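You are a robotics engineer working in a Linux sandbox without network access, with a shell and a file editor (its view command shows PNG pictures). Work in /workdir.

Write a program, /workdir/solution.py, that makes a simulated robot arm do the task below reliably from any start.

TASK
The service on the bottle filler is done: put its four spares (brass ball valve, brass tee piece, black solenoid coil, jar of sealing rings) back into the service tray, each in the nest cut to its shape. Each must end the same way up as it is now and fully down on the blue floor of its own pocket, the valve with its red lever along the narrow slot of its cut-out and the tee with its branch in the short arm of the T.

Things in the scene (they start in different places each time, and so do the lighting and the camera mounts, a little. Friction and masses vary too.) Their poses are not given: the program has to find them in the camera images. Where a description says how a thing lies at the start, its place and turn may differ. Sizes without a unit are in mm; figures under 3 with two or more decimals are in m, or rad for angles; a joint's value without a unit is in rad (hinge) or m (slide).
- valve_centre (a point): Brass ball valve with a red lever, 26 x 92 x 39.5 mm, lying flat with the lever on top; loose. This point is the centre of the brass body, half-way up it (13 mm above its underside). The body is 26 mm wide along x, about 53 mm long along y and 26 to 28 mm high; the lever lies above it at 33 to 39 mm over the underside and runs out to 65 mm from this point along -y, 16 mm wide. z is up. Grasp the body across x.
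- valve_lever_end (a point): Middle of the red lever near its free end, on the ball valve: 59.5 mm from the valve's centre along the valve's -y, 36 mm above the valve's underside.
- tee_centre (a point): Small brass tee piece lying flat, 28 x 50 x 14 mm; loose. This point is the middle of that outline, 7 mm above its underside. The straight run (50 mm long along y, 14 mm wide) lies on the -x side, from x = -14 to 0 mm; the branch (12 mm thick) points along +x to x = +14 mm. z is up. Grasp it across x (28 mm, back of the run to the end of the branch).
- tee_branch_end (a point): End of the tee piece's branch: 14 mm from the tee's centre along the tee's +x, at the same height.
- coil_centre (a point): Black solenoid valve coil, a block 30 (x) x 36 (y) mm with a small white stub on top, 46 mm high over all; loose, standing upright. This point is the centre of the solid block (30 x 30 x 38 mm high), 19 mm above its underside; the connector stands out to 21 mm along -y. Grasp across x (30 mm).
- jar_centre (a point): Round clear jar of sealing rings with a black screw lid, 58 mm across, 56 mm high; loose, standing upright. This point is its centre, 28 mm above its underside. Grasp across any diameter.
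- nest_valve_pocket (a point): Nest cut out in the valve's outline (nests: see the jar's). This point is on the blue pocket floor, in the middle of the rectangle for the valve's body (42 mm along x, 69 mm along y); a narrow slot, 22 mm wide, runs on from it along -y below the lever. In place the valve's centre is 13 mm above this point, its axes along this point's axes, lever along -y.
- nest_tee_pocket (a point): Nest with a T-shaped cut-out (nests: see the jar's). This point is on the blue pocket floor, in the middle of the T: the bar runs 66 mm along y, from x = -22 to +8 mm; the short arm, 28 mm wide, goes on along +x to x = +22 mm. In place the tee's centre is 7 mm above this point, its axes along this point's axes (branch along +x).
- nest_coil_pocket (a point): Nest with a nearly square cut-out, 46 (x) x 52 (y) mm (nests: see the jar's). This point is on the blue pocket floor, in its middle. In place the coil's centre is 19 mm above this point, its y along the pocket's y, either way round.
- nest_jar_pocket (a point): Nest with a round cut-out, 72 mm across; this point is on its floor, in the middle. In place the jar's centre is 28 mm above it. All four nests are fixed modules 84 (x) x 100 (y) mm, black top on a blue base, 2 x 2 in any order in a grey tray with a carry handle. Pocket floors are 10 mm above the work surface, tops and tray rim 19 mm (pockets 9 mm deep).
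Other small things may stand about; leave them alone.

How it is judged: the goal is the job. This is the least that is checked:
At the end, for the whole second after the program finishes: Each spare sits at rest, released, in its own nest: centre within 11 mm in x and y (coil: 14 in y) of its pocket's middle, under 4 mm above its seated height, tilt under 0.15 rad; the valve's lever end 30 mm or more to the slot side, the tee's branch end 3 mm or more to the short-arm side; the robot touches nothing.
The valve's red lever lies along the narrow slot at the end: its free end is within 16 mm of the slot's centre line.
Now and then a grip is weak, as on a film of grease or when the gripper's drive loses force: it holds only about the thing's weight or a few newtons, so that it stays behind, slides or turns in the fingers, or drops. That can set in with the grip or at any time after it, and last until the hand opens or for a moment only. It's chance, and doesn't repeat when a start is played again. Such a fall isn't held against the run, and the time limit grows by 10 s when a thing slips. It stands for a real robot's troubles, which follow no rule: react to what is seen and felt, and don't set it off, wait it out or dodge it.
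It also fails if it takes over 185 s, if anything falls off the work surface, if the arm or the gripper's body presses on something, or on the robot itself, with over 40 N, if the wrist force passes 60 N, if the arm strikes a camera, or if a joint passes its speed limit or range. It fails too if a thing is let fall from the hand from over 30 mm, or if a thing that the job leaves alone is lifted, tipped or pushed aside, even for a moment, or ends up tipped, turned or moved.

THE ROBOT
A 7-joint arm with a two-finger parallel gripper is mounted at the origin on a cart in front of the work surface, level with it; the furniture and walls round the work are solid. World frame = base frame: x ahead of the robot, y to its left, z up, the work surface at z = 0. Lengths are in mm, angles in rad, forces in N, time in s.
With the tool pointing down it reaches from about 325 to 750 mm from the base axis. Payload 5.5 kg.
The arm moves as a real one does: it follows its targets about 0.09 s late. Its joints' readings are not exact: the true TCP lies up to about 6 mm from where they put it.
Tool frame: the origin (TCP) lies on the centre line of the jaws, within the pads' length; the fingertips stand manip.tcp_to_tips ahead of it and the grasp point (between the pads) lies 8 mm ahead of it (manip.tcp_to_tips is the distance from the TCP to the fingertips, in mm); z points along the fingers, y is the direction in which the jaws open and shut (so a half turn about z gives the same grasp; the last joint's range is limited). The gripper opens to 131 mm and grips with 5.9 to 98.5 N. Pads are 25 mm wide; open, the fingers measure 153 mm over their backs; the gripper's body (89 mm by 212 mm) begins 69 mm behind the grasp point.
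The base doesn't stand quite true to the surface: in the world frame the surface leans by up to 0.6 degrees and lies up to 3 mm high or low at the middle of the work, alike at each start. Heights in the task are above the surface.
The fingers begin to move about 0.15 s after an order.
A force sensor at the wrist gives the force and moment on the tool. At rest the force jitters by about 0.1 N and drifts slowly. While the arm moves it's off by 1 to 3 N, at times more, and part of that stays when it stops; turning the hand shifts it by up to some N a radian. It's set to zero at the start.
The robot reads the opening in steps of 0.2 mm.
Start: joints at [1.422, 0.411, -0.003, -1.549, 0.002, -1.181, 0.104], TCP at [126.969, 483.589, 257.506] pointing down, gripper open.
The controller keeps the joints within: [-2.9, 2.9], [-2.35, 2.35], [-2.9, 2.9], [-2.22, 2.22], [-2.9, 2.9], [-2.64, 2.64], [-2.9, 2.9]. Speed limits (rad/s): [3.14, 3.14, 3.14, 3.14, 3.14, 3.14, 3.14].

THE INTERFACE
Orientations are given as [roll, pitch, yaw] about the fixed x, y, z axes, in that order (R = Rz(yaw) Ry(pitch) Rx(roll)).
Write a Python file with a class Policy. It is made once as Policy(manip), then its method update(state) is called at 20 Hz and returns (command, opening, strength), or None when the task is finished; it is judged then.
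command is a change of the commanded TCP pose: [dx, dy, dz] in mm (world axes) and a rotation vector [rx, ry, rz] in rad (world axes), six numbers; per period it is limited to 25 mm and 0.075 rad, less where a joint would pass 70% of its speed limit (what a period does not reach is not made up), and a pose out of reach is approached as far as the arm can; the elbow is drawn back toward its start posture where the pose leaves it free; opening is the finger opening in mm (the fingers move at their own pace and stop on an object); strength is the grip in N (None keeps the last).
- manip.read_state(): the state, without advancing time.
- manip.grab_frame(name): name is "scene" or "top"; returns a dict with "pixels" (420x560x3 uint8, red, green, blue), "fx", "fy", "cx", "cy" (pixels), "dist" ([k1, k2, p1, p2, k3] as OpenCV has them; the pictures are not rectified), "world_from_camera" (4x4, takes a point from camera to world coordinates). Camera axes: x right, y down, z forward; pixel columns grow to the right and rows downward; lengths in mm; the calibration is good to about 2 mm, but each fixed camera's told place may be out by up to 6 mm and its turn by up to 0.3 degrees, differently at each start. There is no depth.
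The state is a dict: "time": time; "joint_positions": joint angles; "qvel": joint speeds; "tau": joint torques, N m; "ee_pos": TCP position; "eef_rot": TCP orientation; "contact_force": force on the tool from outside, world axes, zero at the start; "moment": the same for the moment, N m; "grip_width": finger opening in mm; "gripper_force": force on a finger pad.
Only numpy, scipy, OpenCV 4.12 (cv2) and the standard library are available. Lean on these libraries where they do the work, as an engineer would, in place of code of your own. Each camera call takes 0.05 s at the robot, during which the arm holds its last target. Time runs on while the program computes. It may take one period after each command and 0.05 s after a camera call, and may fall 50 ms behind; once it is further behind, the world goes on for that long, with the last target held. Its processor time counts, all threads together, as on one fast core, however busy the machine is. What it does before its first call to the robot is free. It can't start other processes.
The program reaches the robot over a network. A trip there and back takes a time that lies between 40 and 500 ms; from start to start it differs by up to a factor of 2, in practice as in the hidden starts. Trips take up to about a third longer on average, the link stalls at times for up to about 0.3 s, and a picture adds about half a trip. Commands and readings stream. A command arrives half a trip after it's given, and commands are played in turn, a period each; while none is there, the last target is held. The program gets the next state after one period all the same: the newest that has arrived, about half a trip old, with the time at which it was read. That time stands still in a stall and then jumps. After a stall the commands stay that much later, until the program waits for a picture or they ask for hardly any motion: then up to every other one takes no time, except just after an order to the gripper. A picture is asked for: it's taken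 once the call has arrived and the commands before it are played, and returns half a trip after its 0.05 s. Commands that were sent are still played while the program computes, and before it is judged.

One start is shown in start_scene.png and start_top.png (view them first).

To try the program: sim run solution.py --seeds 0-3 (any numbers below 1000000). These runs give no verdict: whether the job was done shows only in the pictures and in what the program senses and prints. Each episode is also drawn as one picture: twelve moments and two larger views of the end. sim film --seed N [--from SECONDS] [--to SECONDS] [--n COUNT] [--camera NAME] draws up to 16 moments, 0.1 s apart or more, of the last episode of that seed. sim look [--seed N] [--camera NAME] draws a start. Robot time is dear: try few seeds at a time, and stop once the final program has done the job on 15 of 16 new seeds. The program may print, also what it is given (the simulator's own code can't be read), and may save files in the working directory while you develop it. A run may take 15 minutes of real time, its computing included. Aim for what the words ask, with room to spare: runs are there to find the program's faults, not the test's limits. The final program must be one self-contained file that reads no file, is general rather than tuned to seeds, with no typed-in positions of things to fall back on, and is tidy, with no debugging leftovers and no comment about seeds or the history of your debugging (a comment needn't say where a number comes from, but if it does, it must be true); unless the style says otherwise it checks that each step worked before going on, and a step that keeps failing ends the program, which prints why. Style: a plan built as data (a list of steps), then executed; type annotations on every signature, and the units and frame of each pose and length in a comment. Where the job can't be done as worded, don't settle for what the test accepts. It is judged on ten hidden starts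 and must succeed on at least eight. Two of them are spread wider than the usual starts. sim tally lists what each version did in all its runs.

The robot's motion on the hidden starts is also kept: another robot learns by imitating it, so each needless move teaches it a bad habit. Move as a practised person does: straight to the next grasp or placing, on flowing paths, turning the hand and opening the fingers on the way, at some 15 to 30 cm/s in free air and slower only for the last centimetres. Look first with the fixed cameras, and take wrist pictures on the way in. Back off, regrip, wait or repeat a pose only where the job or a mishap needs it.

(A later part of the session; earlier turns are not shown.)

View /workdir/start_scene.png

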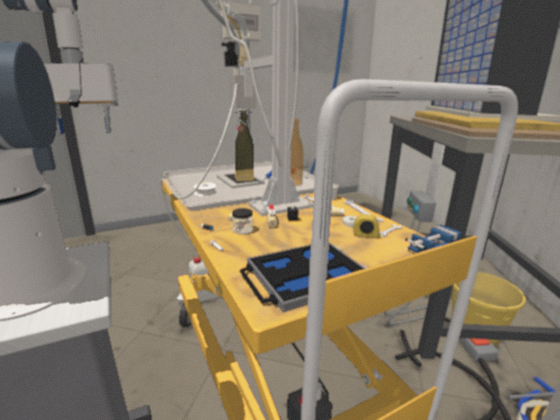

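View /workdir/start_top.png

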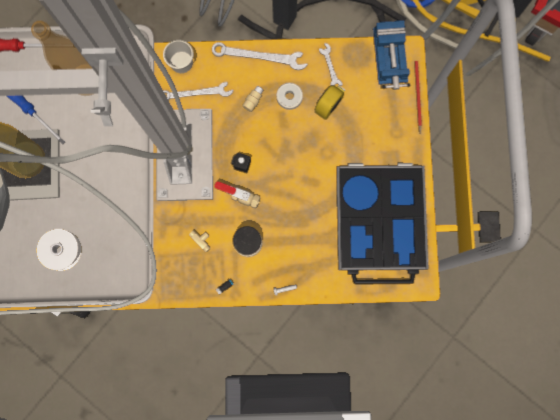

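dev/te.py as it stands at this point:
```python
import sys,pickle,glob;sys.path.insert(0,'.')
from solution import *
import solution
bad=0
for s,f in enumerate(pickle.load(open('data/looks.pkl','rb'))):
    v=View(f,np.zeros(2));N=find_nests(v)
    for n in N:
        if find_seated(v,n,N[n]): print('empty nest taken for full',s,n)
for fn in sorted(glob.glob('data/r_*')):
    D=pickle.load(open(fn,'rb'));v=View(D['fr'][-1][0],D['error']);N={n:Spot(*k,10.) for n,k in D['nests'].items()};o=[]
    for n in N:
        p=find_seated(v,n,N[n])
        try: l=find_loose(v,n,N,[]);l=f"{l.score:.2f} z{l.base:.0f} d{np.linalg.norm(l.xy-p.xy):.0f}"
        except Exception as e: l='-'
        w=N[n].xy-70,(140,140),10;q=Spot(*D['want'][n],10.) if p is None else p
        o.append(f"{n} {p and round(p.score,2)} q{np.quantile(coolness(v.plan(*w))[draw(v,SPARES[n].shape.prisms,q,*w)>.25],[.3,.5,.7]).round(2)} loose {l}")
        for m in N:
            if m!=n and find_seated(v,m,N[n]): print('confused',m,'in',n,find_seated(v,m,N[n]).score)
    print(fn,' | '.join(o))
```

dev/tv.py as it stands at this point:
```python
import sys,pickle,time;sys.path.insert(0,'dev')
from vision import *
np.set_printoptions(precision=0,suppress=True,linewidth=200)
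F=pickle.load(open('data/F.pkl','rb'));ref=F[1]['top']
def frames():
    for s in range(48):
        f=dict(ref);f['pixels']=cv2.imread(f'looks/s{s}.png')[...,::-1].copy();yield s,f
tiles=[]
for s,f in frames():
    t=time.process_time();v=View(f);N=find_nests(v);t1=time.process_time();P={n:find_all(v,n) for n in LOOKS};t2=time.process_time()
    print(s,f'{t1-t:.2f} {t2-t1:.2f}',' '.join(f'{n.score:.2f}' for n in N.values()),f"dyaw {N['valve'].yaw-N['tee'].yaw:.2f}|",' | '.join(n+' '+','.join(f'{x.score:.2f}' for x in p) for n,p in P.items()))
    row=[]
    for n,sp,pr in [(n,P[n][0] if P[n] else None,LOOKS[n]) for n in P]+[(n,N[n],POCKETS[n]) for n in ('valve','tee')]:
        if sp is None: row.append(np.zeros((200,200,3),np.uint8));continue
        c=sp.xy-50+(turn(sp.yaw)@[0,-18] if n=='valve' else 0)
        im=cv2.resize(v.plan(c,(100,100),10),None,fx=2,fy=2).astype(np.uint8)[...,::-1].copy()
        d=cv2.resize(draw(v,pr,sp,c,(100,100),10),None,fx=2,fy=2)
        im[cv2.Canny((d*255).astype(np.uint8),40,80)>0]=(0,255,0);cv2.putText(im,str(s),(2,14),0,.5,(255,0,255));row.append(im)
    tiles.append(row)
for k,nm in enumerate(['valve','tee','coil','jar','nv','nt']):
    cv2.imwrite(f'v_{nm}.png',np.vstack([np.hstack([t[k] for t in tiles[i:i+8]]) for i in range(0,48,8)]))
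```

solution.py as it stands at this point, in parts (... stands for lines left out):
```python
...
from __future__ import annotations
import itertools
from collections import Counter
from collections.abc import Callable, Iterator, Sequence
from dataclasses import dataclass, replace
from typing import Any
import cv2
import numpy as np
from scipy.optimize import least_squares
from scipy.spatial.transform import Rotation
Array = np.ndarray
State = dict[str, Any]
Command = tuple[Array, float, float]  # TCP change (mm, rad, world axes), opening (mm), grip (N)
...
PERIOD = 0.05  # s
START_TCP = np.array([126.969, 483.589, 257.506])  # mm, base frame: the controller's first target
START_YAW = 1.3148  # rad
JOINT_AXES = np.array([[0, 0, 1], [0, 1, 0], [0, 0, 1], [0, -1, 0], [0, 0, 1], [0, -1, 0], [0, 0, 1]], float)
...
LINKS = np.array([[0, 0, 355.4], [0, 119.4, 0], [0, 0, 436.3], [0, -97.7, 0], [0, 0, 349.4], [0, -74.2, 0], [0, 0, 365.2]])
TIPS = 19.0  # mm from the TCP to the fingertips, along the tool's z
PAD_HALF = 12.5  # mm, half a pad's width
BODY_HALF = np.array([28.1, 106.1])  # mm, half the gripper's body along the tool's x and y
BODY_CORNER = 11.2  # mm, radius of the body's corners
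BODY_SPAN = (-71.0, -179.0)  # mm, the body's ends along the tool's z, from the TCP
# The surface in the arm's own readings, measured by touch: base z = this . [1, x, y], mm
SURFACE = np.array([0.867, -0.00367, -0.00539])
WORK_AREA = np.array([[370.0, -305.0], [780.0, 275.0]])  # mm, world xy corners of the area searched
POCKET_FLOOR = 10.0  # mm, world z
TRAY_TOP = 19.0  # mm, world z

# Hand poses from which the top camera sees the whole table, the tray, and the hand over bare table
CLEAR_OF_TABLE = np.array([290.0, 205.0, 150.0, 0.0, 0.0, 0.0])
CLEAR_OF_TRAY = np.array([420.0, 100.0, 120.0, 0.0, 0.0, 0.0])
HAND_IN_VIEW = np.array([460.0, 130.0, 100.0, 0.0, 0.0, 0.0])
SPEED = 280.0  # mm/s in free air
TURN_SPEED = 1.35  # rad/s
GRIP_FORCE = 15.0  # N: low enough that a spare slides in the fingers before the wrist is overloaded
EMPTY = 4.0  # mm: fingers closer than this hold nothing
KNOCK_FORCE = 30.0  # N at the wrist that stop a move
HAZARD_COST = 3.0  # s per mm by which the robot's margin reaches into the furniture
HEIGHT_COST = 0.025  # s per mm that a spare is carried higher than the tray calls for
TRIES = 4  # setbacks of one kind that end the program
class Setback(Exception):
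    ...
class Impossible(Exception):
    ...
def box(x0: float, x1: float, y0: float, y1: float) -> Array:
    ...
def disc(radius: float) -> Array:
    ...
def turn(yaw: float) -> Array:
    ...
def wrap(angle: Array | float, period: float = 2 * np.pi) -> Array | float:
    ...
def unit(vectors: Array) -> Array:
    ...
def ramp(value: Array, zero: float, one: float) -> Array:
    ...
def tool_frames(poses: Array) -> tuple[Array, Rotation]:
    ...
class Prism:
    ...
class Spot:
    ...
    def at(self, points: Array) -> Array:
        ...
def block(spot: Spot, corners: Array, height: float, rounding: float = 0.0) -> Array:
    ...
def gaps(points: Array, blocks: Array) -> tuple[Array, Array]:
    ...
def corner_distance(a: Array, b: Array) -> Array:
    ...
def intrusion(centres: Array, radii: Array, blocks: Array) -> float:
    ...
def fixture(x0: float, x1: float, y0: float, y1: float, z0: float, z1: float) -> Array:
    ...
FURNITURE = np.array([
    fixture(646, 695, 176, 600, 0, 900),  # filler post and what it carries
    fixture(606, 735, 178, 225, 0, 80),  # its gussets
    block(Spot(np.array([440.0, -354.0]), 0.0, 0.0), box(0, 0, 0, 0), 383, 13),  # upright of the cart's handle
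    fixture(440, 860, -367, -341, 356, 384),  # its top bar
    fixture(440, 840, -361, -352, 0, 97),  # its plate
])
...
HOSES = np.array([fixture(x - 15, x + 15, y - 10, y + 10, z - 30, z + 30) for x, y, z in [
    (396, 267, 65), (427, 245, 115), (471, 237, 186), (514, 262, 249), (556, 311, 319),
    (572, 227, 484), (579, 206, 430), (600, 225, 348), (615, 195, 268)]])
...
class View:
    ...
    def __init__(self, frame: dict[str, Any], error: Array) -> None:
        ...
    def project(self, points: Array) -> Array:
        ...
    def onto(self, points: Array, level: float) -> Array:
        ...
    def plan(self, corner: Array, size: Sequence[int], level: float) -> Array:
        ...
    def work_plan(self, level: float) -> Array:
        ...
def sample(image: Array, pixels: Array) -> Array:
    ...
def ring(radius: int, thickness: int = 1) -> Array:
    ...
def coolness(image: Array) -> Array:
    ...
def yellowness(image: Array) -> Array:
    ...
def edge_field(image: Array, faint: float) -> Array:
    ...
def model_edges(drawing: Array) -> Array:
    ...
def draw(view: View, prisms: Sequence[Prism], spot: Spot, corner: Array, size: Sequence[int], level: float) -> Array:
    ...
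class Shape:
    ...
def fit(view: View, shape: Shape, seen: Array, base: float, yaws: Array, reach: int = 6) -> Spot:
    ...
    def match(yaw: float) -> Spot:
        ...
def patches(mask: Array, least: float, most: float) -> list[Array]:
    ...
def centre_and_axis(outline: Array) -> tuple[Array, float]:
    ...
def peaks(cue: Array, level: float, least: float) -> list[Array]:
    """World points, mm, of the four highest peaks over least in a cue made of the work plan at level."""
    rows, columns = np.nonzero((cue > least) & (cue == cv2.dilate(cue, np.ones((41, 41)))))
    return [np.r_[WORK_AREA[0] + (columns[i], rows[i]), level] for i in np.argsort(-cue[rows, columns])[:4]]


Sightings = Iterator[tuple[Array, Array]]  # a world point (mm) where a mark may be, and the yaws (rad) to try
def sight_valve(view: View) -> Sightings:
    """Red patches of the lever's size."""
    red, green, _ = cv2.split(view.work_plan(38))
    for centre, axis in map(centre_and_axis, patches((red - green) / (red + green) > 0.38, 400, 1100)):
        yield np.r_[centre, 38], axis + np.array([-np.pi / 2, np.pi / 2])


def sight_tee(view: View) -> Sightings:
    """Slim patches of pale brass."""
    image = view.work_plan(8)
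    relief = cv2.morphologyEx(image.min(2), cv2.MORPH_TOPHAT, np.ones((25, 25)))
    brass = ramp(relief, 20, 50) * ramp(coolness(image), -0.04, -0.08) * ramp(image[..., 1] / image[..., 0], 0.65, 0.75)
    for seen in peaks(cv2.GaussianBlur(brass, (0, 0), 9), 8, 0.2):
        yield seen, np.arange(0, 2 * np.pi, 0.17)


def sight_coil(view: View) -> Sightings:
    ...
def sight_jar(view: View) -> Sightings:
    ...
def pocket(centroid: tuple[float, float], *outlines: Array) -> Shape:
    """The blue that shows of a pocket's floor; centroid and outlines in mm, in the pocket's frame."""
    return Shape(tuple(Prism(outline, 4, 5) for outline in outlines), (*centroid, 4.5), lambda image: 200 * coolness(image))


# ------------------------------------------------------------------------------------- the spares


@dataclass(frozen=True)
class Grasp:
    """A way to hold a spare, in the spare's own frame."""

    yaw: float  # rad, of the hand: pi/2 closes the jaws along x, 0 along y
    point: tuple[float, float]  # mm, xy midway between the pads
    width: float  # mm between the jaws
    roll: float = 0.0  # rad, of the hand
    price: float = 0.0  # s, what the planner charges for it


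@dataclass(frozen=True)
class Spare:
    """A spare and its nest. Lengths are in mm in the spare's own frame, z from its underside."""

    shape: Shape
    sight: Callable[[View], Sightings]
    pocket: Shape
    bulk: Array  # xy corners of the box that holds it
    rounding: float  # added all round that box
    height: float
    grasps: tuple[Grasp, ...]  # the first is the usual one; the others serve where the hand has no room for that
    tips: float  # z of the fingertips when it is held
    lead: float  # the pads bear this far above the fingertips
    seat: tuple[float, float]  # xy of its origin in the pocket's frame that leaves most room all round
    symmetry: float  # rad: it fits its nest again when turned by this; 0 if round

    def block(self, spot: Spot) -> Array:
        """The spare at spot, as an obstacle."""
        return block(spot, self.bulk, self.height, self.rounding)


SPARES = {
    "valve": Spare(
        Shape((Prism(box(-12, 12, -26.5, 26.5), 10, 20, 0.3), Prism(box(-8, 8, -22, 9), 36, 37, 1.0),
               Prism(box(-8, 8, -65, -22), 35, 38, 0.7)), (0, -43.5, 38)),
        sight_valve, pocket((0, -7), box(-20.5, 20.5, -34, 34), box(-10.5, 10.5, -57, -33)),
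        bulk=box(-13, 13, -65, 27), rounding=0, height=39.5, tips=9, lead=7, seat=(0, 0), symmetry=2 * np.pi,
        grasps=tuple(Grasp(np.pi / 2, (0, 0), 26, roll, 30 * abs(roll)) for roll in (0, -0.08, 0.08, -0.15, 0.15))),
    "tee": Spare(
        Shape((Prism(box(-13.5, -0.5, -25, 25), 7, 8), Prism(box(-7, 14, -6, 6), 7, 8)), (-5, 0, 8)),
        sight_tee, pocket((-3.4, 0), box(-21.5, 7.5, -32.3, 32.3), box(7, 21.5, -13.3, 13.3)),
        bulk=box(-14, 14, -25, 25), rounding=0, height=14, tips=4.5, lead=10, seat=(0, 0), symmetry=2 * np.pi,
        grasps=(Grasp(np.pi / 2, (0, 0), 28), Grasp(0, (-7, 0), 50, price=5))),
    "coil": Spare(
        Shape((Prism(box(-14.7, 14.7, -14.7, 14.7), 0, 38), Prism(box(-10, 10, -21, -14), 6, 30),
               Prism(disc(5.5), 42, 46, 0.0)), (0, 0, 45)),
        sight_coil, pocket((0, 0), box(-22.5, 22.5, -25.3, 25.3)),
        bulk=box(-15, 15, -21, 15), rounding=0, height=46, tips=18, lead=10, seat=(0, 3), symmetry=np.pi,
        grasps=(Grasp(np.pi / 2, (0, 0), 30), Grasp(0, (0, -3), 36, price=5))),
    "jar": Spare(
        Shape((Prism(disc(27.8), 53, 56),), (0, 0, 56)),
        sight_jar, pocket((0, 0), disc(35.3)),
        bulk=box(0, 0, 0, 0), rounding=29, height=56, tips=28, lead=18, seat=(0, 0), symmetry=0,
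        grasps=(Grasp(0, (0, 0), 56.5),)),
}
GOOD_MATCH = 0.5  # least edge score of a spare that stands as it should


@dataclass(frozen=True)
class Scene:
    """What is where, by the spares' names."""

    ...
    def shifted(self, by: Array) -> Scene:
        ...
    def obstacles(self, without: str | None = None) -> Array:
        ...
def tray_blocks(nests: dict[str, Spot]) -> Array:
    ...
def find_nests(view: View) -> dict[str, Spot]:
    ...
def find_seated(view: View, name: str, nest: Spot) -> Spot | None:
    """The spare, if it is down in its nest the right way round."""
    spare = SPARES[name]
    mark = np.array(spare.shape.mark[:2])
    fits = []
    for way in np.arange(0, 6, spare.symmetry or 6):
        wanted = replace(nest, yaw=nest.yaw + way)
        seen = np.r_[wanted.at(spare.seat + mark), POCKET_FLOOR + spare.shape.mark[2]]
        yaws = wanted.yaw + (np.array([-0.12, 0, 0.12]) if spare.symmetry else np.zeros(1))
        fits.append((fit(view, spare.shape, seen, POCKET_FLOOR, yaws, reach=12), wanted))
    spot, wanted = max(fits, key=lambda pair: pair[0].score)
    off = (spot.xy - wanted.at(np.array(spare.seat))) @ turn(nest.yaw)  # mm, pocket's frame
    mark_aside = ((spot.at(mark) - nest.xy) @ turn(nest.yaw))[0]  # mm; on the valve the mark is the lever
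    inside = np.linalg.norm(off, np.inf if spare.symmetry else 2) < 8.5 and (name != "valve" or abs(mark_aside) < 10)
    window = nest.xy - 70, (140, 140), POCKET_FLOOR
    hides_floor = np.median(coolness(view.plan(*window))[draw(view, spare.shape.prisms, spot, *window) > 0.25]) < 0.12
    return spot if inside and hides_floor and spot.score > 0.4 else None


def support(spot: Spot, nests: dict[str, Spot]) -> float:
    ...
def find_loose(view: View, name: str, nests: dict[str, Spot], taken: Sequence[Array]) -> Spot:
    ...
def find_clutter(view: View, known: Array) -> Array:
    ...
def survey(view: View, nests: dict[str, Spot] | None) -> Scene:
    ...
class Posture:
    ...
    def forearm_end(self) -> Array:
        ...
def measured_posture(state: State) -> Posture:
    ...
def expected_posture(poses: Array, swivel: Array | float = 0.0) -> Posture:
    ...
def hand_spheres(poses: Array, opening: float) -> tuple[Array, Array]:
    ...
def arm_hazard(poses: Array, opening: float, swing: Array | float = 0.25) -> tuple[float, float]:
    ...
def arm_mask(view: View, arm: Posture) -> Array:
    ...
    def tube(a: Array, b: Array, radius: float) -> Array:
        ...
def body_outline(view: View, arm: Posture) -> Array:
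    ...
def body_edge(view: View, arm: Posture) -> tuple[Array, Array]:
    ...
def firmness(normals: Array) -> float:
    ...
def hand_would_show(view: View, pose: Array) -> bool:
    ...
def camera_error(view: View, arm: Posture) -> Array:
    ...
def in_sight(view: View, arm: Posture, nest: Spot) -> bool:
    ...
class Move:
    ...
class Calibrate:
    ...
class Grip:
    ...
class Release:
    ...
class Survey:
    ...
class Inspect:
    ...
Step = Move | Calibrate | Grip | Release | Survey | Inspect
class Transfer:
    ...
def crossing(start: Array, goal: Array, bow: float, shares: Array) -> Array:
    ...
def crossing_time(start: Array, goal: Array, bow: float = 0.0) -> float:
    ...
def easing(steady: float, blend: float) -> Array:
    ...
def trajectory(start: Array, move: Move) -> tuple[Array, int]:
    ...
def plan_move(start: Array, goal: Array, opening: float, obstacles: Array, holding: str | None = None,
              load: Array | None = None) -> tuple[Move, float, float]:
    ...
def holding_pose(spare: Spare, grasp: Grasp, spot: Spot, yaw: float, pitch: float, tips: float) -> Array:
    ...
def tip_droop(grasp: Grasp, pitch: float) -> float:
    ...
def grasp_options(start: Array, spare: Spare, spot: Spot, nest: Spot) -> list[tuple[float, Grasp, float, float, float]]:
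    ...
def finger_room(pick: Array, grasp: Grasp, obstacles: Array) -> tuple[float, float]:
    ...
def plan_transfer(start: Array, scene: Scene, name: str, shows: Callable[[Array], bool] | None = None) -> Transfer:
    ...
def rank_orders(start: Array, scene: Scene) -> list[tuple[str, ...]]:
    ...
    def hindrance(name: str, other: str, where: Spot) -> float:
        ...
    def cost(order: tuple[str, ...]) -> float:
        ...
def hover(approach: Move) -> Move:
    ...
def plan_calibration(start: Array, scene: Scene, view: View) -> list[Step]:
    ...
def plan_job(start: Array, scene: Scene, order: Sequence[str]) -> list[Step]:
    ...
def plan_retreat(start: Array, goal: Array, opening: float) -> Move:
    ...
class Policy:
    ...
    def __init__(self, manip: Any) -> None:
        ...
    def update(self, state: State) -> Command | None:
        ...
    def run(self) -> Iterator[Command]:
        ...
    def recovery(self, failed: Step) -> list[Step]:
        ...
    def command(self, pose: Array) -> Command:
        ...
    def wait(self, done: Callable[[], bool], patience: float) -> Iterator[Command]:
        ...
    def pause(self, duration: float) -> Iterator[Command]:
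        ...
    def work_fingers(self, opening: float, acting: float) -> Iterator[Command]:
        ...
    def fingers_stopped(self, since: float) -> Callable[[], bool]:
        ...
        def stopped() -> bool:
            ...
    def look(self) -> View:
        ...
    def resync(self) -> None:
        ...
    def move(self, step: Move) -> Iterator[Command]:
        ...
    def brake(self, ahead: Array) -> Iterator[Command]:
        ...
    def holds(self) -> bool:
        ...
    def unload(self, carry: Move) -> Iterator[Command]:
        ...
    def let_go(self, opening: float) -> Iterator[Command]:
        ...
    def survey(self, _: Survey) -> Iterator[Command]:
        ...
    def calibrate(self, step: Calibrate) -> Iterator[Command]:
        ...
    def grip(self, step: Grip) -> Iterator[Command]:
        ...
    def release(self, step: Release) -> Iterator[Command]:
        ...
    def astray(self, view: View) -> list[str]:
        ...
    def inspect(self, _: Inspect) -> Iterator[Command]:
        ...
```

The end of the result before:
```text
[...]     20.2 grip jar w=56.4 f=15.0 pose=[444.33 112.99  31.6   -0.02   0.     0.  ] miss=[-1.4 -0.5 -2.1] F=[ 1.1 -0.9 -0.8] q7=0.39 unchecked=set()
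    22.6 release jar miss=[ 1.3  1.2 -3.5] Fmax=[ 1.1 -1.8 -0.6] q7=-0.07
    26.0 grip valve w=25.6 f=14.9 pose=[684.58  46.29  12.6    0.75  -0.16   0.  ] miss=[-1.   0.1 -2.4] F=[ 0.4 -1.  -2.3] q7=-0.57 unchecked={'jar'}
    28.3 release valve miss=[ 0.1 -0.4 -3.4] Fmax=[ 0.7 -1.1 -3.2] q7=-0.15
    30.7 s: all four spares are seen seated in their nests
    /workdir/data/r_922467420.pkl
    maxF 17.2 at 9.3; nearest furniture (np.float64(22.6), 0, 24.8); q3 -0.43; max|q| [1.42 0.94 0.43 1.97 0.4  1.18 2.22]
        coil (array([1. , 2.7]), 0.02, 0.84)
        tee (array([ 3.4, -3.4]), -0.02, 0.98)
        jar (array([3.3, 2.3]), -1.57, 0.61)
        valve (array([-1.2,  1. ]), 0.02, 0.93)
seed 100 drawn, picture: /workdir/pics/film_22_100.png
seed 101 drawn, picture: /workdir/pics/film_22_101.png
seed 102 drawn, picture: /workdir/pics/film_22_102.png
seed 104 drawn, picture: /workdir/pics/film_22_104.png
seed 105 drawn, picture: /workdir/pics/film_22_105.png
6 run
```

```bash
cd /workdir; cat > dev/tt.py <<'E'
import sys,pickle,glob;sys.path.insert(0,'.')
from solution import *
D=pickle.load(open('data/r_922461213.pkl','rb'));v=View(D['fr'][0][0],np.zeros(2))
image = v.work_plan(8)
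relief = cv2.morphologyEx(image.min(2), cv2.MORPH_TOPHAT, np.ones((25, 25)))
cues=[ramp(relief, 20, 50), ramp(coolness(image), -0.04, -0.08), ramp(image[..., 1] / image[..., 0], 0.65, 0.75)]
for seen,y in sight_tee(v): print(seen,fit(v,SPARES['tee'].shape,seen,0,y))
cv2.imwrite('m1.png',cv2.resize(np.hstack([image[...,::-1],np.dstack(cues)*255]).astype(np.uint8),None,fx=1.8,fy=1.8))
E
python3 dev/tt.py
```

View /workdir/m1.png

```text
[ 474. -305.    8.] Spot(xy=array([ 473.80470422, -308.33142753]), yaw=np.float64(-1.5431853071795856), base=0, score=0.4139658212661743)
[779.  74.   8.] Spot(xy=array([786.95016309,  71.92720678]), yaw=np.float64(1.0199999999999996), base=0, score=0.3024387061595917)
[ 532. -305.    8.] Spot(xy=array([ 537.13803756, -307.9980942 ]), yaw=np.float64(-1.5431853071795856), base=0, score=0.4441320300102234)
[ 591. -305.    8.] Spot(xy=array([ 591.47137089, -307.9980942 ]), yaw=np.float64(-1.5431853071795856), base=0, score=0.3643166124820709)
```

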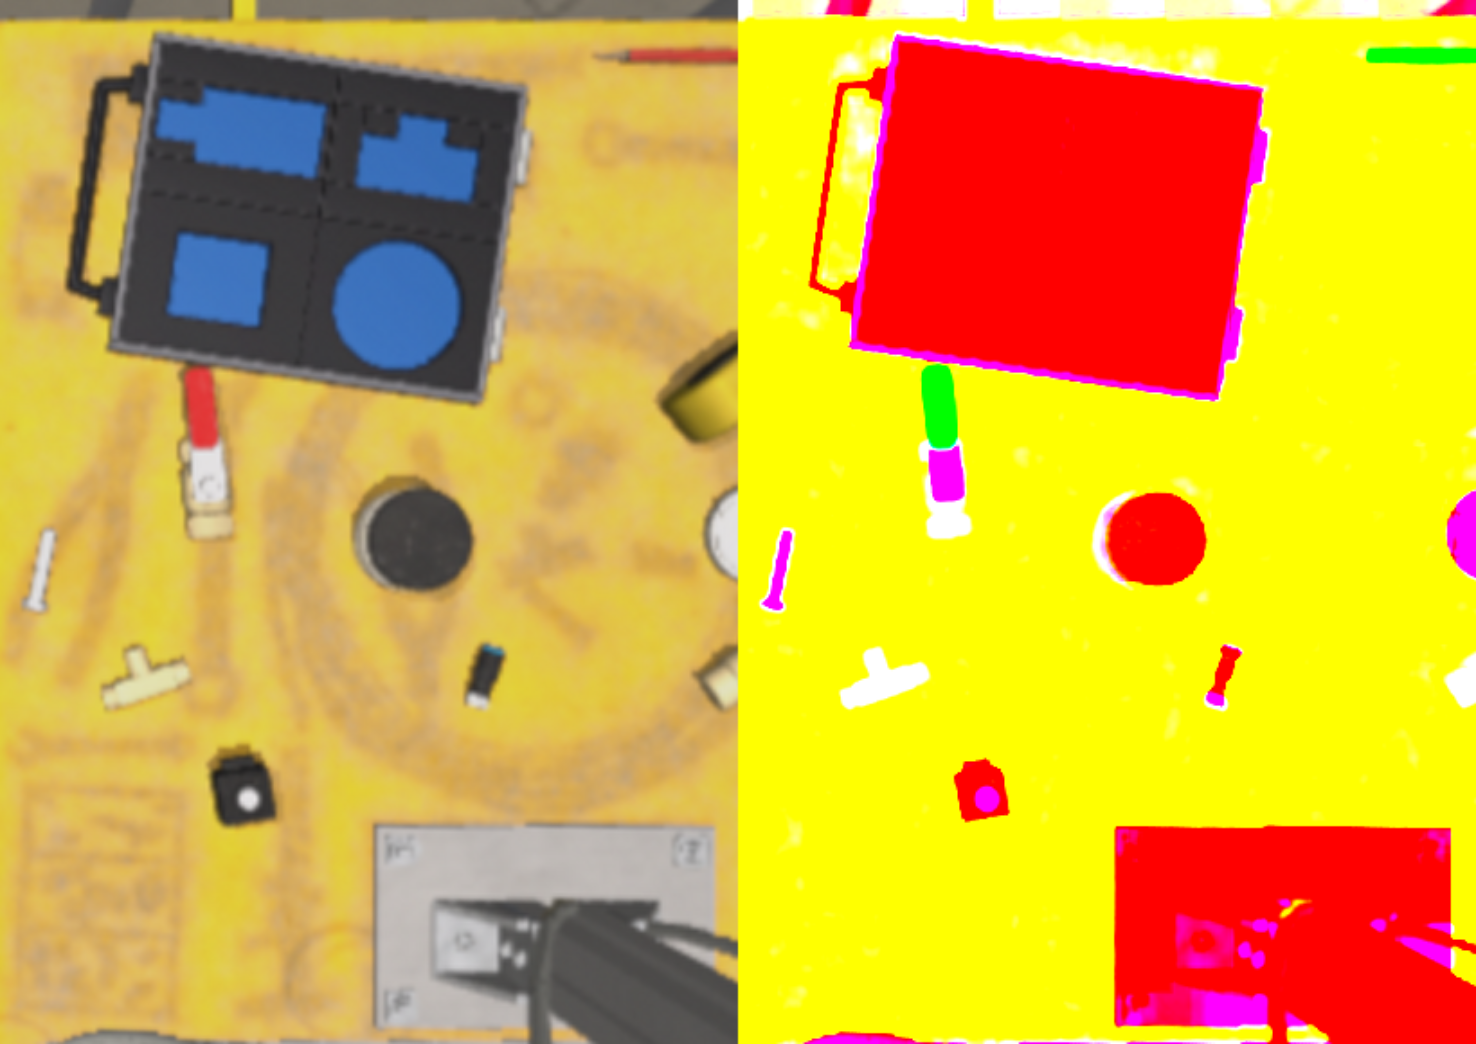

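```bash
cd /workdir; python3 - <<'E'
s=open('solution.py').read()
def rep(a,b,n=1):
    global s
    assert s.count(a)==n,(a,s.count(a)); s=s.replace(a,b)
rep('''of the four highest peaks over least in a cue made of the work plan at level."""
    rows, columns = np.nonzero((cue > least) & (cue == cv2.dilate(cue, np.ones((41, 41)))))
''','''of the highest peaks over least in a cue made of the work plan at level, away from its border."""
    summits = (cue > least) & (cue == cv2.dilate(cue, np.ones((31, 31))))
    rows, columns = np.nonzero(np.pad(summits[10:-10, 10:-10], 10))
''')
rep("[:4]]","[:10]]")
rep("[[370.0, -305.0], [780.0, 275.0]]","[[350.0, -305.0], [790.0, 285.0]]")
open('solution.py','w').write(s)
E
(for s in $(seq 200 279); do p=$(sim look --seed $s --camera top | awk '{print $2}'); cp $p looks/s$s.png; done)
cat > dev/tv2.py <<'E'
import sys,pickle,glob,time;sys.path.insert(0,'.')
from solution import *
ref=pickle.load(open('data/F.pkl','rb'))[1]['top'];rng=np.random.default_rng(1)
Fs=[]
for fn in sorted(glob.glob('looks/s*.png')):
    f=dict(ref);f['pixels']=cv2.imread(fn)[...,::-1].copy();Fs.append((fn,f))
for fn in sorted(glob.glob('data/r_*')): Fs.append((fn,pickle.load(open(fn,'rb'))['fr'][0][0]))
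S=[];T=[]
for fn,f in Fs:
    res=[]
    for k in range(2):
        g=dict(f)
        if k: g['pixels']=np.clip(f['pixels']*rng.uniform(.75,1.15)*rng.uniform(.94,1.06,3)+rng.uniform(0,10)+rng.normal(0,1.5,f['pixels'].shape),0,255).astype(np.uint8)
        e=rng.uniform(-8,8,2)*k;t=time.process_time()
        try: sc=survey(View(g,e),None).shifted(e);res.append(sc)
        except Exception as x: print(fn,k,repr(x));continue
        T.append(time.process_time()-t);S.append([s.score for s in sc.loose.values()]+[s.score for s in sc.nests.values()])
        if min(S[-1])<.53: print(fn,k,np.round(S[-1],2))
    if len(res)==2:
        for kind in('loose','nests'):
            for n in SPARES:
                a,b=(getattr(r,kind)[n] for r in res);d=np.linalg.norm(a.xy-b.xy);y=abs(wrap(a.yaw-b.yaw,SPARES[n].symmetry or 1e-3))
                if d>1.6 or y>.09: print(fn,kind,n,'differs',round(d,1),round(y,2))
print(len(S),np.min(S,0).round(2),np.mean(T),np.max(T))
E
python3 dev/tv2.py
cat > dev/tb.py <<'E'
import sys,pickle,glob;sys.path.insert(0,'.')
from solution import *
np.set_printoptions(precision=1,suppress=True,linewidth=200)
A=[];b=[];nm=[]
for fn in sorted(glob.glob('data/r_*')):
    if fn<sys.argv[1]: continue
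    D=pickle.load(open(fn,'rb'))
    if not D['nests']: continue
    v=View(D['fr'][-1][0],D['error']);N={n:Spot(*k,10.) for n,k in D['nests'].items()};L=D['log']
    ev=[i for i in range(1,len(L)) if (L[i][2]==0)!=(L[i-1][2]==0)]
    for i,j in zip(ev[::2],ev[1::2]):
        pk,pl=L[i][1],L[j][1];n=min(N,key=lambda n:np.linalg.norm(N[n].xy-pl[:2]));p=find_seated(v,n,N[n])
        if np.linalg.norm(N[n].xy-pl[:2])>15 or p is None or n not in D['want']: continue
        e=p.xy-D['want'][n][0];u,w=turn(pk[3])[:,0],turn(pl[3])[:,0]
        A.append(np.c_[np.eye(2),-np.outer(w,u)]);b.append(e);nm.append(n)
A=np.array(A);b=np.array(b);nm=np.array(nm)
x=np.linalg.lstsq(A.reshape(-1,4),b.ravel(),rcond=None)[0];r=b-A@x;print(len(b),'place bias',x[:2],'pick bias',x[2:],'rms',np.sqrt((b**2).mean(0)),'->',r.std(0))
for n in SPARES: print(n,b[nm==n].mean(0),b[nm==n].std(0),r[nm==n].mean(0),r[nm==n].std(0),abs(b[nm==n]).max(0))
E
python3 dev/tb.py data/r_922447
```

```text
looks/s206.png 1 Setback('the valve is not to be seen standing the right way up')
looks/s219.png 0 Setback('the valve is not to be seen standing the right way up')
looks/s219.png 1 Setback('the valve is not to be seen standing the right way up')
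looks/s24.png 1 Setback('the valve is not to be seen standing the right way up')
looks/s248.png 0 [0.69 0.52 0.78 0.81 0.9  0.97 0.95 0.95]
looks/s248.png 1 [0.68 0.52 0.78 0.81 0.84 0.88 0.9  0.87]
looks/s274.png 1 Setback('the valve is not to be seen standing the right way up')
looks/s47.png 0 [0.91 0.69 0.9  0.96 0.65 0.63 0.59 0.51]
looks/s47.png 1 [0.9  0.7  0.9  0.97 0.64 0.61 0.56 0.49]
looks/s6.png 1 Setback('the valve is not to be seen standing the right way up')
280 [0.62 0.52 0.68 0.7  0.64 0.61 0.56 0.49] 0.38830013683214304 0.8218322560000004
36 place bias [0.6 0.4] pick bias [-1.8  1.2] rms [2.4 1.9] -> [1.8 1.9]
valve [0.4 0.7] [1.7 1.2] [-0.   0.4] [1.4 1.3] [2.7 2.3]
tee [ 1.6 -1.7] [3.  2.5] [ 0.7 -1.8] [2.6 2.5] [5.7 5.7]
coil [0.7 0.6] [1.9 0.6] [-0.3  0.2] [1.2 0.7] [3.3 1.7]
jar [1.2 1.5] [1.8 0.8] [-0.4  1.3] [1.3 0.7] [4.  2.3]
```

```bash
cd /workdir; python3 - <<'E'
import sys,pickle;sys.path.insert(0,'.')
from solution import *
ref=pickle.load(open('data/F.pkl','rb'))[1]['top'];T=[]
for s in (219,248,47,24):
    f=dict(ref);f['pixels']=cv2.imread(f'looks/s{s}.png')[...,::-1].copy();v=View(f,np.zeros(2));im=v.work_plan(38)
    r=(im[...,0]-im[...,1])/(im[...,0]+im[...,1]);k=np.unravel_index(cv2.blur(r,(9,9))[60:].argmax(),r.shape);print(s,cv2.blur(r,(9,9))[60:].max(),im[60+k[0],k[1]],np.quantile(r,[.5,.95]),[cv2.contourArea(p) for p in patches(r>.38,10,5000)])
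    T.append(im[...,::-1].astype(np.uint8))
cv2.imwrite('m1.png',np.hstack(T))
E
```

View /workdir/m1.png

```text
219 0.3804941 [205.99983   92.969315  65.97703 ] [0.05565873 0.12109824] [25.5, 30.0, 184.5]
248 0.50010157 [205.84444   68.869286  55.910965] [0.08471397 0.12323443] [442.5, 247.0]
47 0.62162554 [211.37514   48.720856  50.57018 ] [0.1088489  0.12746193] [527.0, 153.5]
24 0.4533988 [200.01729  76.53504  64.02161] [0.02682137 0.09762244] [440.0, 178.5]
```

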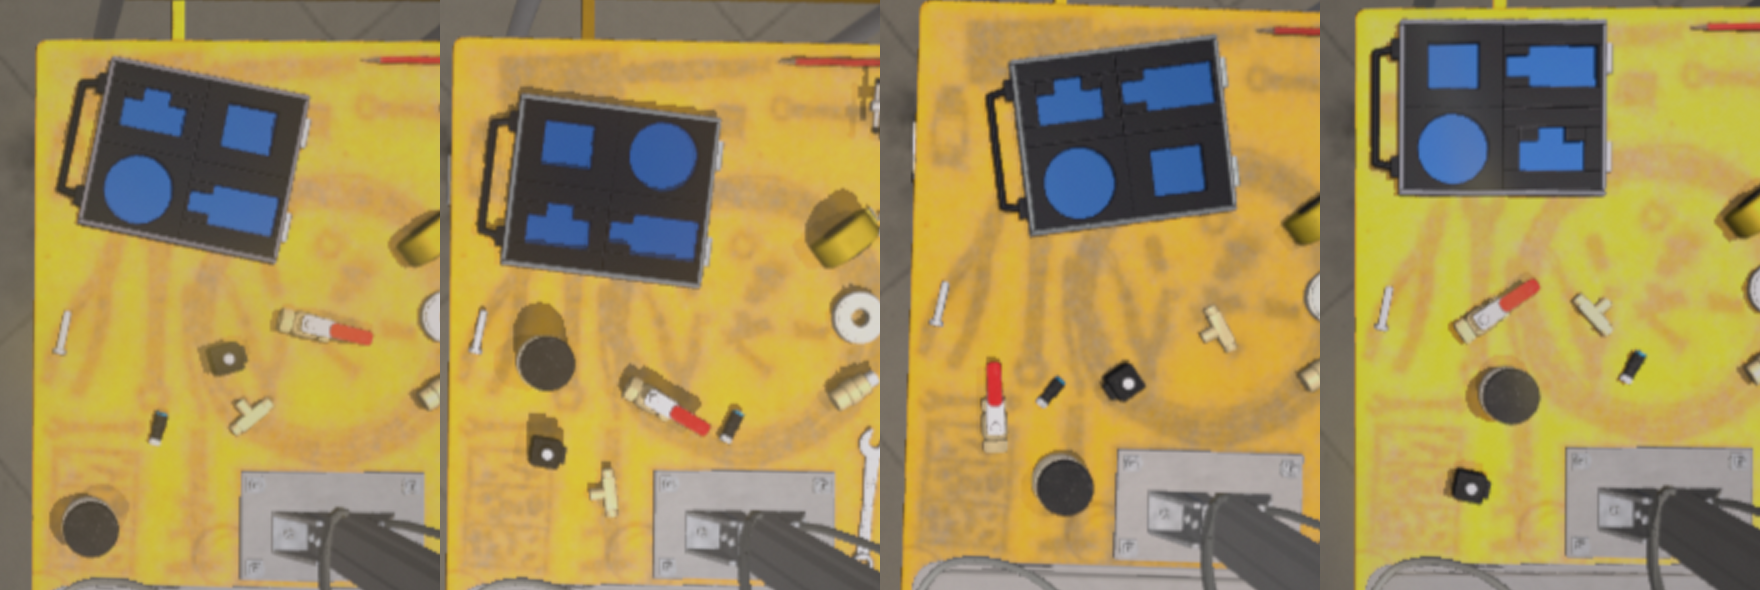

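```bash
cd /workdir; python3 - <<'E'
s=open('solution.py').read()
def rep(a,b,n=1):
    global s
    assert s.count(a)==n,(a,s.count(a)); s=s.replace(a,b)
rep('''    for centre, axis in map(centre_and_axis, patches((red - green) / (red + green) > 0.38, 400, 1100)):
        yield np.r_[centre, 38], axis + np.array([-np.pi / 2, np.pi / 2])
''','''    redness = (red - green) / (red + green)
    for above_table in (0.22, 0.12, 0.35):
        for centre, axis in map(centre_and_axis, patches(redness > np.median(redness) + above_table, 350, 1100)):
            yield np.r_[centre, 38], axis + np.array([-np.pi / 2, np.pi / 2])
''')
rep("7, 8)), (-5, 0, 8)),","7, 8)), (-5, 0, 8),\n              lambda image: image.min(2)),")
rep("else 2) < 8.5","else 2) < 9")
open('solution.py','w').write(s)
E
python3 dev/tv2.py; cat > dev/tv3.py <<'E'
import sys,pickle,glob,time;sys.path.insert(0,'.')
from solution import *
ref=pickle.load(open('data/F.pkl','rb'))[1]['top'];R={n:[] for n in SPARES};G=[];C=[]
for fn in sorted(glob.glob('looks/s*.png')):
    f=dict(ref);f['pixels']=cv2.imread(fn)[...,::-1].copy();v=View(f,np.zeros(2));sc=survey(v,None)
    for n,sp in SPARES.items():
        fs=[fit(v,sp.shape,seen,0.,y) for seen,y in sp.sight(v)];t=sc.loose[n]
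        R[n].append((t.score,max([0]+[k.score for k in fs if np.linalg.norm(k.xy-t.xy)>20]),max(k.score for k in fs)-t.score))
        ne=sc.nests[n];o=[fit(v,sp.pocket,np.r_[k.at(np.array(SPARES[m].pocket.mark[:2])),14.5],10.,ne.yaw+np.array([0,np.pi])).score for m,k in sc.nests.items() if m!=n]
        G.append((ne.score-max(o),fn,n))
    t=sc.loose['coil'];seen=np.r_[t.xy,45];C.append(t.score-max(fit(v,SPARES['coil'].shape,seen,0,np.array([t.yaw+k*np.pi/2])).score for k in(1,2,3)))
for n,r in R.items(): r=np.array(r);print(n,'true',np.sort(r[:,0])[:4].round(2),'false',np.sort(r[:,1])[-4:].round(2),r[:,2].max())
print(sorted(G)[:4]);print(np.sort(C)[:8].round(2))
E
python3 dev/tv3.py; python3 dev/te.py | cut -c1-220 | tail -12
```

```text
looks/s244.png loose valve differs 2.5 0.0
looks/s47.png 0 [0.91 0.83 0.9  0.96 0.65 0.63 0.59 0.51]
looks/s47.png 1 [0.9  0.81 0.9  0.97 0.64 0.61 0.56 0.49]
286 [0.62 0.59 0.68 0.7  0.64 0.61 0.56 0.49] 0.38323583815734263 0.5423417290000003
valve true [0.63 0.7  0.72 0.73] false [0.53 0.55 0.58 0.64] 0.026282072067260742
tee true [0.61 0.62 0.64 0.64] false [0.48 0.5  0.51 0.53] 0.0
coil true [0.69 0.7  0.7  0.71] false [0.25 0.25 0.27 0.27] 0.0
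jar true [0.72 0.75 0.77 0.77] false [0.49 0.5  0.5  0.5 ] 0.0
[(0.08040499687194824, 'looks/s47.png', 'coil'), (0.1583792269229889, 'looks/s264.png', 'coil'), (0.16308584809303284, 'looks/s238.png', 'coil'), (0.16804295778274536, 'looks/s251.png', 'coil')]
[0.07 0.08 0.09 0.09 0.1  0.1  0.1  0.11]
data/r_922424045.pkl valve 0.9 q[-0.4  -0.21 -0.07] loose 0.89 z10 d0 | tee 0.74 q[-0.2  -0.19 -0.18] loose 0.73 z12 d0 | coil 0.7 q[-0.04 -0.03  0.05] loose 0.71 z10 d0 | jar 0.76 q[-0.05 -0.05 -0.05] loose 0.75 z10 d0
confused coil in valve 0.4325065612792969
data/r_922426312.pkl valve 1.03 q[-0.41 -0.2  -0.08] loose 1.03 z10 d0 | tee 0.58 q[-0.21 -0.19 -0.17] loose 0.58 z12 d0 | coil 0.54 q[-0.04 -0.03  0.01] loose 0.58 z10 d1 | jar 0.82 q[-0.05 -0.05 -0.04] loose 0.82 z10 d
confused coil in valve 0.4737895131111145
data/r_922447580.pkl valve 1.02 q[-0.44 -0.19 -0.06] loose 1.03 z10 d1 | tee 0.74 q[-0.15 -0.14 -0.13] loose 0.74 z12 d0 | coil 0.75 q[-0.03 -0.02  0.09] loose 0.76 z10 d1 | jar 0.72 q[-0.04 -0.04 -0.04] loose 0.72 z10 d
confused tee in valve 0.44711846113204956
confused coil in valve 0.4288996458053589
data/r_922447621.pkl valve 0.96 q[-0.43 -0.22 -0.12] loose 0.97 z10 d0 | tee 0.62 q[-0.23 -0.23 -0.21] loose 0.62 z12 d1 | coil 0.75 q[-0.05 -0.04  0.05] loose 0.75 z10 d0 | jar 0.85 q[-0.06 -0.06 -0.05] loose 0.84 z10 d
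confused coil in valve 0.439794659614563
data/r_922447761.pkl valve 0.94 q[-0.35 -0.19 -0.04] loose 0.93 z10 d0 | tee 0.65 q[-0.18 -0.16 -0.14] loose 0.65 z14 d1 | coil 0.87 q[-0.09 -0.08  0.03] loose 0.86 z10 d0 | jar 0.63 q[-0.08 -0.08 -0.07] loose 0.63 z10 d
confused coil in valve 0.4367334246635437
data/r_922447825.pkl valve 0.88 q[-0.46 -0.21 -0.07] loose 0.88 z10 d0 | tee 0.74 q[-0.2  -0.19 -0.17] loose 0.74 z12 d1 | coil 0.72 q[-0.04 -0.03  0.08] loose 0.71 z10 d0 | jar 0.78 q[-0.05 -0.05 -0.05] loose 0.77 z10 d
Traceback (most recent call last):
  File "/workdir/dev/te.py", line 10, in <module>
    D=pickle.load(open(fn,'rb'));v=View(D['fr'][-1][0],D['error']);N={n:Spot(*k,10.) for n,k in D['nests'].items()};o=[]
                                                                                                ^^^^^^^^^^^^^^^^
AttributeError: 'NoneType' object has no attribute 'items'
```

```bash
cd /workdir; python3 - <<'E'
s=open('solution.py').read()
def rep(a,b,n=1):
    global s
    assert s.count(a)==n,(a,s.count(a)); s=s.replace(a,b)
rep('''        for centre, axis in map(centre_and_axis, patches(redness > np.median(redness) + above_table, 350, 1100)):
''','''        broad = cv2.morphologyEx((redness > np.median(redness) + above_table).astype(np.uint8), cv2.MORPH_OPEN, ring(5, -1))
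        for centre, axis in map(centre_and_axis, patches(broad, 350, 1100)):
''')
rep('"""Red patches of the lever\'s size."""','"""Red patches of the lever\'s size and breadth."""')
rep("lambda image: image.min(2))","lambda image: image * np.float32([0.5, 0.5, 1]))")
rep("GOOD_MATCH = 0.5 ","GOOD_MATCH = 0.54 ")
open('solution.py','w').write(s)
E
sed -i "s/    D=pickle.load(open(fn,'rb'));v=View(D\['fr'\]\[-1\]/    if not pickle.load(open(fn,'rb'))['nests']: continue\n&/" dev/te.py
python3 dev/tv2.py & python3 dev/tv3.py & python3 dev/te.py | grep -v confused| sed 's/q\[[^]]*\]//g' | tail -14; wait
```

```text
data/r_922403915.pkl valve 0.99  loose 0.99 z10 d0 | tee 1.02  loose 1.01 z12 d1 | coil 0.86  loose 0.85 z10 d0 | jar 0.69  loose 0.69 z10 d0
data/r_922423600.pkl valve 0.92  loose 0.89 z10 d1 | tee 0.83  loose 0.84 z12 d0 | coil 0.78  loose 0.78 z10 d0 | jar 0.75  loose 0.75 z10 d0
data/r_922424023.pkl valve 1.02  loose 1.01 z10 d0 | tee 0.92  loose 0.92 z10 d0 | coil 0.65  loose 0.67 z10 d0 | jar 0.68  loose 0.67 z10 d0
data/r_922424045.pkl valve 0.9  loose 0.90 z10 d0 | tee 0.88  loose 0.89 z12 d0 | coil 0.7  loose 0.71 z10 d0 | jar 0.76  loose 0.75 z10 d0
data/r_922426312.pkl valve 1.03  loose 1.03 z10 d0 | tee 0.91  loose 0.91 z12 d0 | coil 0.54  loose 0.58 z10 d1 | jar 0.82  loose 0.82 z10 d0
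data/r_922447580.pkl valve 1.02  loose 1.02 z10 d1 | tee 0.92  loose 0.93 z12 d1 | coil 0.75  loose 0.76 z10 d1 | jar 0.72  loose 0.72 z10 d0
data/r_922447621.pkl valve 0.96  loose 0.96 z10 d0 | tee 0.94  loose 0.94 z12 d1 | coil 0.75  loose 0.75 z10 d0 | jar 0.85  loose 0.84 z10 d0
data/r_922447761.pkl valve 0.94  loose 0.93 z10 d0 | tee 1.0  loose 1.00 z14 d1 | coil 0.87  loose 0.86 z10 d0 | jar 0.63  loose 0.63 z10 d0
data/r_922447825.pkl valve 0.88  loose 0.88 z10 d0 | tee 0.89  loose 0.90 z12 d0 | coil 0.72  loose 0.71 z10 d0 | jar 0.78  loose 0.77 z10 d0
data/r_922463710.pkl valve 1.04  loose 1.02 z10 d0 | tee 0.93  loose 0.93 z12 d0 | coil 0.8  loose 0.80 z10 d0 | jar 0.59  loose 0.58 z10 d0
data/r_922463771.pkl valve 1.02  loose 1.04 z10 d0 | tee 0.97  loose 0.98 z14 d1 | coil 0.74  loose 0.73 z10 d0 | jar 0.61  loose 0.60 z10 d0
data/r_922464364.pkl valve 0.96  loose 0.97 z10 d0 | tee 0.91  loose 0.90 z12 d1 | coil 0.66  loose 0.66 z10 d0 | jar 0.62  loose 0.62 z10 d0
data/r_922464411.pkl valve 0.96  loose 0.97 z10 d0 | tee 0.96  loose 0.96 z12 d0 | coil 0.75  loose 0.75 z10 d1 | jar 0.63  loose 0.62 z10 d0
data/r_922467420.pkl valve 0.93  loose 0.93 z10 d0 | tee 0.99  loose 1.00 z12 d0 | coil 0.84  loose 0.84 z10 d0 | jar 0.61  loose 0.61 z10 d0
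looks/s244.png loose valve differs 2.3 0.03
looks/s47.png 0 [0.9  0.78 0.9  0.96 0.65 0.63 0.59 0.51]
looks/s47.png 1 [0.9  0.78 0.9  0.97 0.64 0.61 0.56 0.49]
286 [0.63 0.57 0.68 0.7  0.64 0.61 0.56 0.49] 0.36441456553146884 0.5920451079999935
valve true [0.63 0.7  0.71 0.73] false [0. 0. 0. 0.] 0.01915794610977173
tee true [0.58 0.6  0.61 0.62] false [0.52 0.53 0.54 0.54] 0.0
coil true [0.69 0.7  0.7  0.71] false [0.25 0.25 0.27 0.27] 0.0
jar true [0.72 0.75 0.77 0.77] false [0.49 0.5  0.5  0.5 ] 0.0
[(0.08040499687194824, 'looks/s47.png', 'coil'), (0.1583792269229889, 'looks/s264.png', 'coil'), (0.16308584809303284, 'looks/s238.png', 'coil'), (0.16804295778274536, 'looks/s251.png', 'coil')]
[0.07 0.08 0.09 0.09 0.1  0.1  0.1  0.11]
```

```bash
cd /workdir; python3 - <<'E'
s=open('solution.py').read()
def rep(a,b,n=1):
    global s
    assert s.count(a)==n,(a,s.count(a)); s=s.replace(a,b)
i=s.index("def sight_tee");j=s.index("        yield seen, np.arange(0, 2 * np.pi, 0.17)")
s=s[:i]+'''def brass(image: Array) -> Array:
    """By how many grey levels slim, pale, warm things stand out of a plan."""
    relief = cv2.morphologyEx(image.min(2), cv2.MORPH_TOPHAT, np.ones((25, 25)))
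    return np.maximum(relief - 10, 0) * ramp(coolness(image), -0.02, -0.07) * ramp(image[..., 1] / image[..., 0], 0.6, 0.72)


def sight_tee(view: View) -> Sightings:
    """Slim patches of pale brass."""
    for seen in peaks(cv2.GaussianBlur(ramp(brass(view.work_plan(8)), 10, 40), (0, 0), 9), 8, 0.2):
'''+s[j:]
rep(",\n              lambda image: image * np.float32([0.5, 0.5, 1]))",", brass)")
open('solution.py','w').write(s)
E
python3 dev/tv2.py & python3 dev/tv3.py & python3 dev/te.py | grep -v confused| sed 's/q\[[^]]*\]//g' | cut -d'|' -f2 | tail -14; wait; python3 dev/tb.py data/r_922447
```

```text
 tee 0.59  loose 0.57 z12 d1 
 tee 0.64  loose 0.65 z12 d0 
 tee 0.63  loose 0.64 z10 d0 
 tee 0.69  loose 0.68 z12 d0 
 tee 0.66  loose 0.67 z12 d0 
 tee 0.63  loose 0.62 z14 d1 
 tee 0.65  loose 0.66 z12 d0 
 tee 0.62  loose 0.61 z14 d1 
 tee 0.68  loose 0.69 z12 d1 
 tee 0.68  loose 0.64 z12 d0 
 tee 0.65  loose 0.65 z14 d1 
 tee 0.62  loose 0.60 z12 d0 
 tee 0.63  loose 0.61 z12 d0 
 tee 0.6  loose 0.60 z12 d0 
looks/s19.png 0 Setback('the tee is not to be seen standing the right way up')
looks/s19.png 1 Setback('the tee is not to be seen standing the right way up')
looks/s236.png 0 Setback('the tee is not to be seen standing the right way up')
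looks/s236.png 1 Setback('the tee is not to be seen standing the right way up')
looks/s243.png 0 Setback('the tee is not to be seen standing the right way up')
looks/s243.png 1 Setback('the tee is not to be seen standing the right way up')
looks/s244.png 0 Setback('the tee is not to be seen standing the right way up')
looks/s244.png 1 Setback('the tee is not to be seen standing the right way up')
looks/s246.png 0 Setback('the tee is not to be seen standing the right way up')
looks/s246.png 1 Setback('the tee is not to be seen standing the right way up')
looks/s248.png 0 Setback('the tee is not to be seen standing the right way up')
looks/s248.png 1 Setback('the tee is not to be seen standing the right way up')
looks/s274.png 1 Setback('the tee is not to be seen standing the right way up')
looks/s47.png 0 [0.9  0.76 0.9  0.96 0.65 0.63 0.59 0.51]
looks/s47.png 1 [0.9  0.76 0.9  0.97 0.64 0.61 0.56 0.49]
273 [0.63 0.54 0.68 0.7  0.64 0.61 0.56 0.49] 0.45047196663736244 0.9058927880000027
36 place bias [0.6 0.5] pick bias [-1.8  1.2] rms [2.5 1.9] -> [1.9 1.8]
valve [0.4 0.7] [1.7 1.2] [-0.   0.3] [1.4 1.3] [2.7 2.3]
tee [ 1.5 -1.3] [3.2 2.6] [ 0.6 -1.6] [2.8 2.6] [5.8 5.4]
coil [0.7 0.6] [1.9 0.6] [-0.3  0.1] [1.2 0.7] [3.3 1.7]
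jar [1.2 1.5] [1.8 0.8] [-0.4  1.2] [1.3 0.7] [4.  2.3]
Traceback (most recent call last):
  File "/workdir/dev/tv3.py", line 5, in <module>
    f=dict(ref);f['pixels']=cv2.imread(fn)[...,::-1].copy();v=View(f,np.zeros(2));sc=survey(v,None)
                                                                                     ~~~~~~^^^^^^^^
  File "/workdir/solution.py", line 549, in survey
    loose[name] = find_loose(view, name, nests, taken)
                  ~~~~~~~~~~^^^^^^^^^^^^^^^^^^^^^^^^^^
  File "/workdir/solution.py", line 525, in find_loose
    raise Setback(f"the {name} is not to be seen standing the right way up")
solution.Setback: the tee is not to be seen standing the right way up
```

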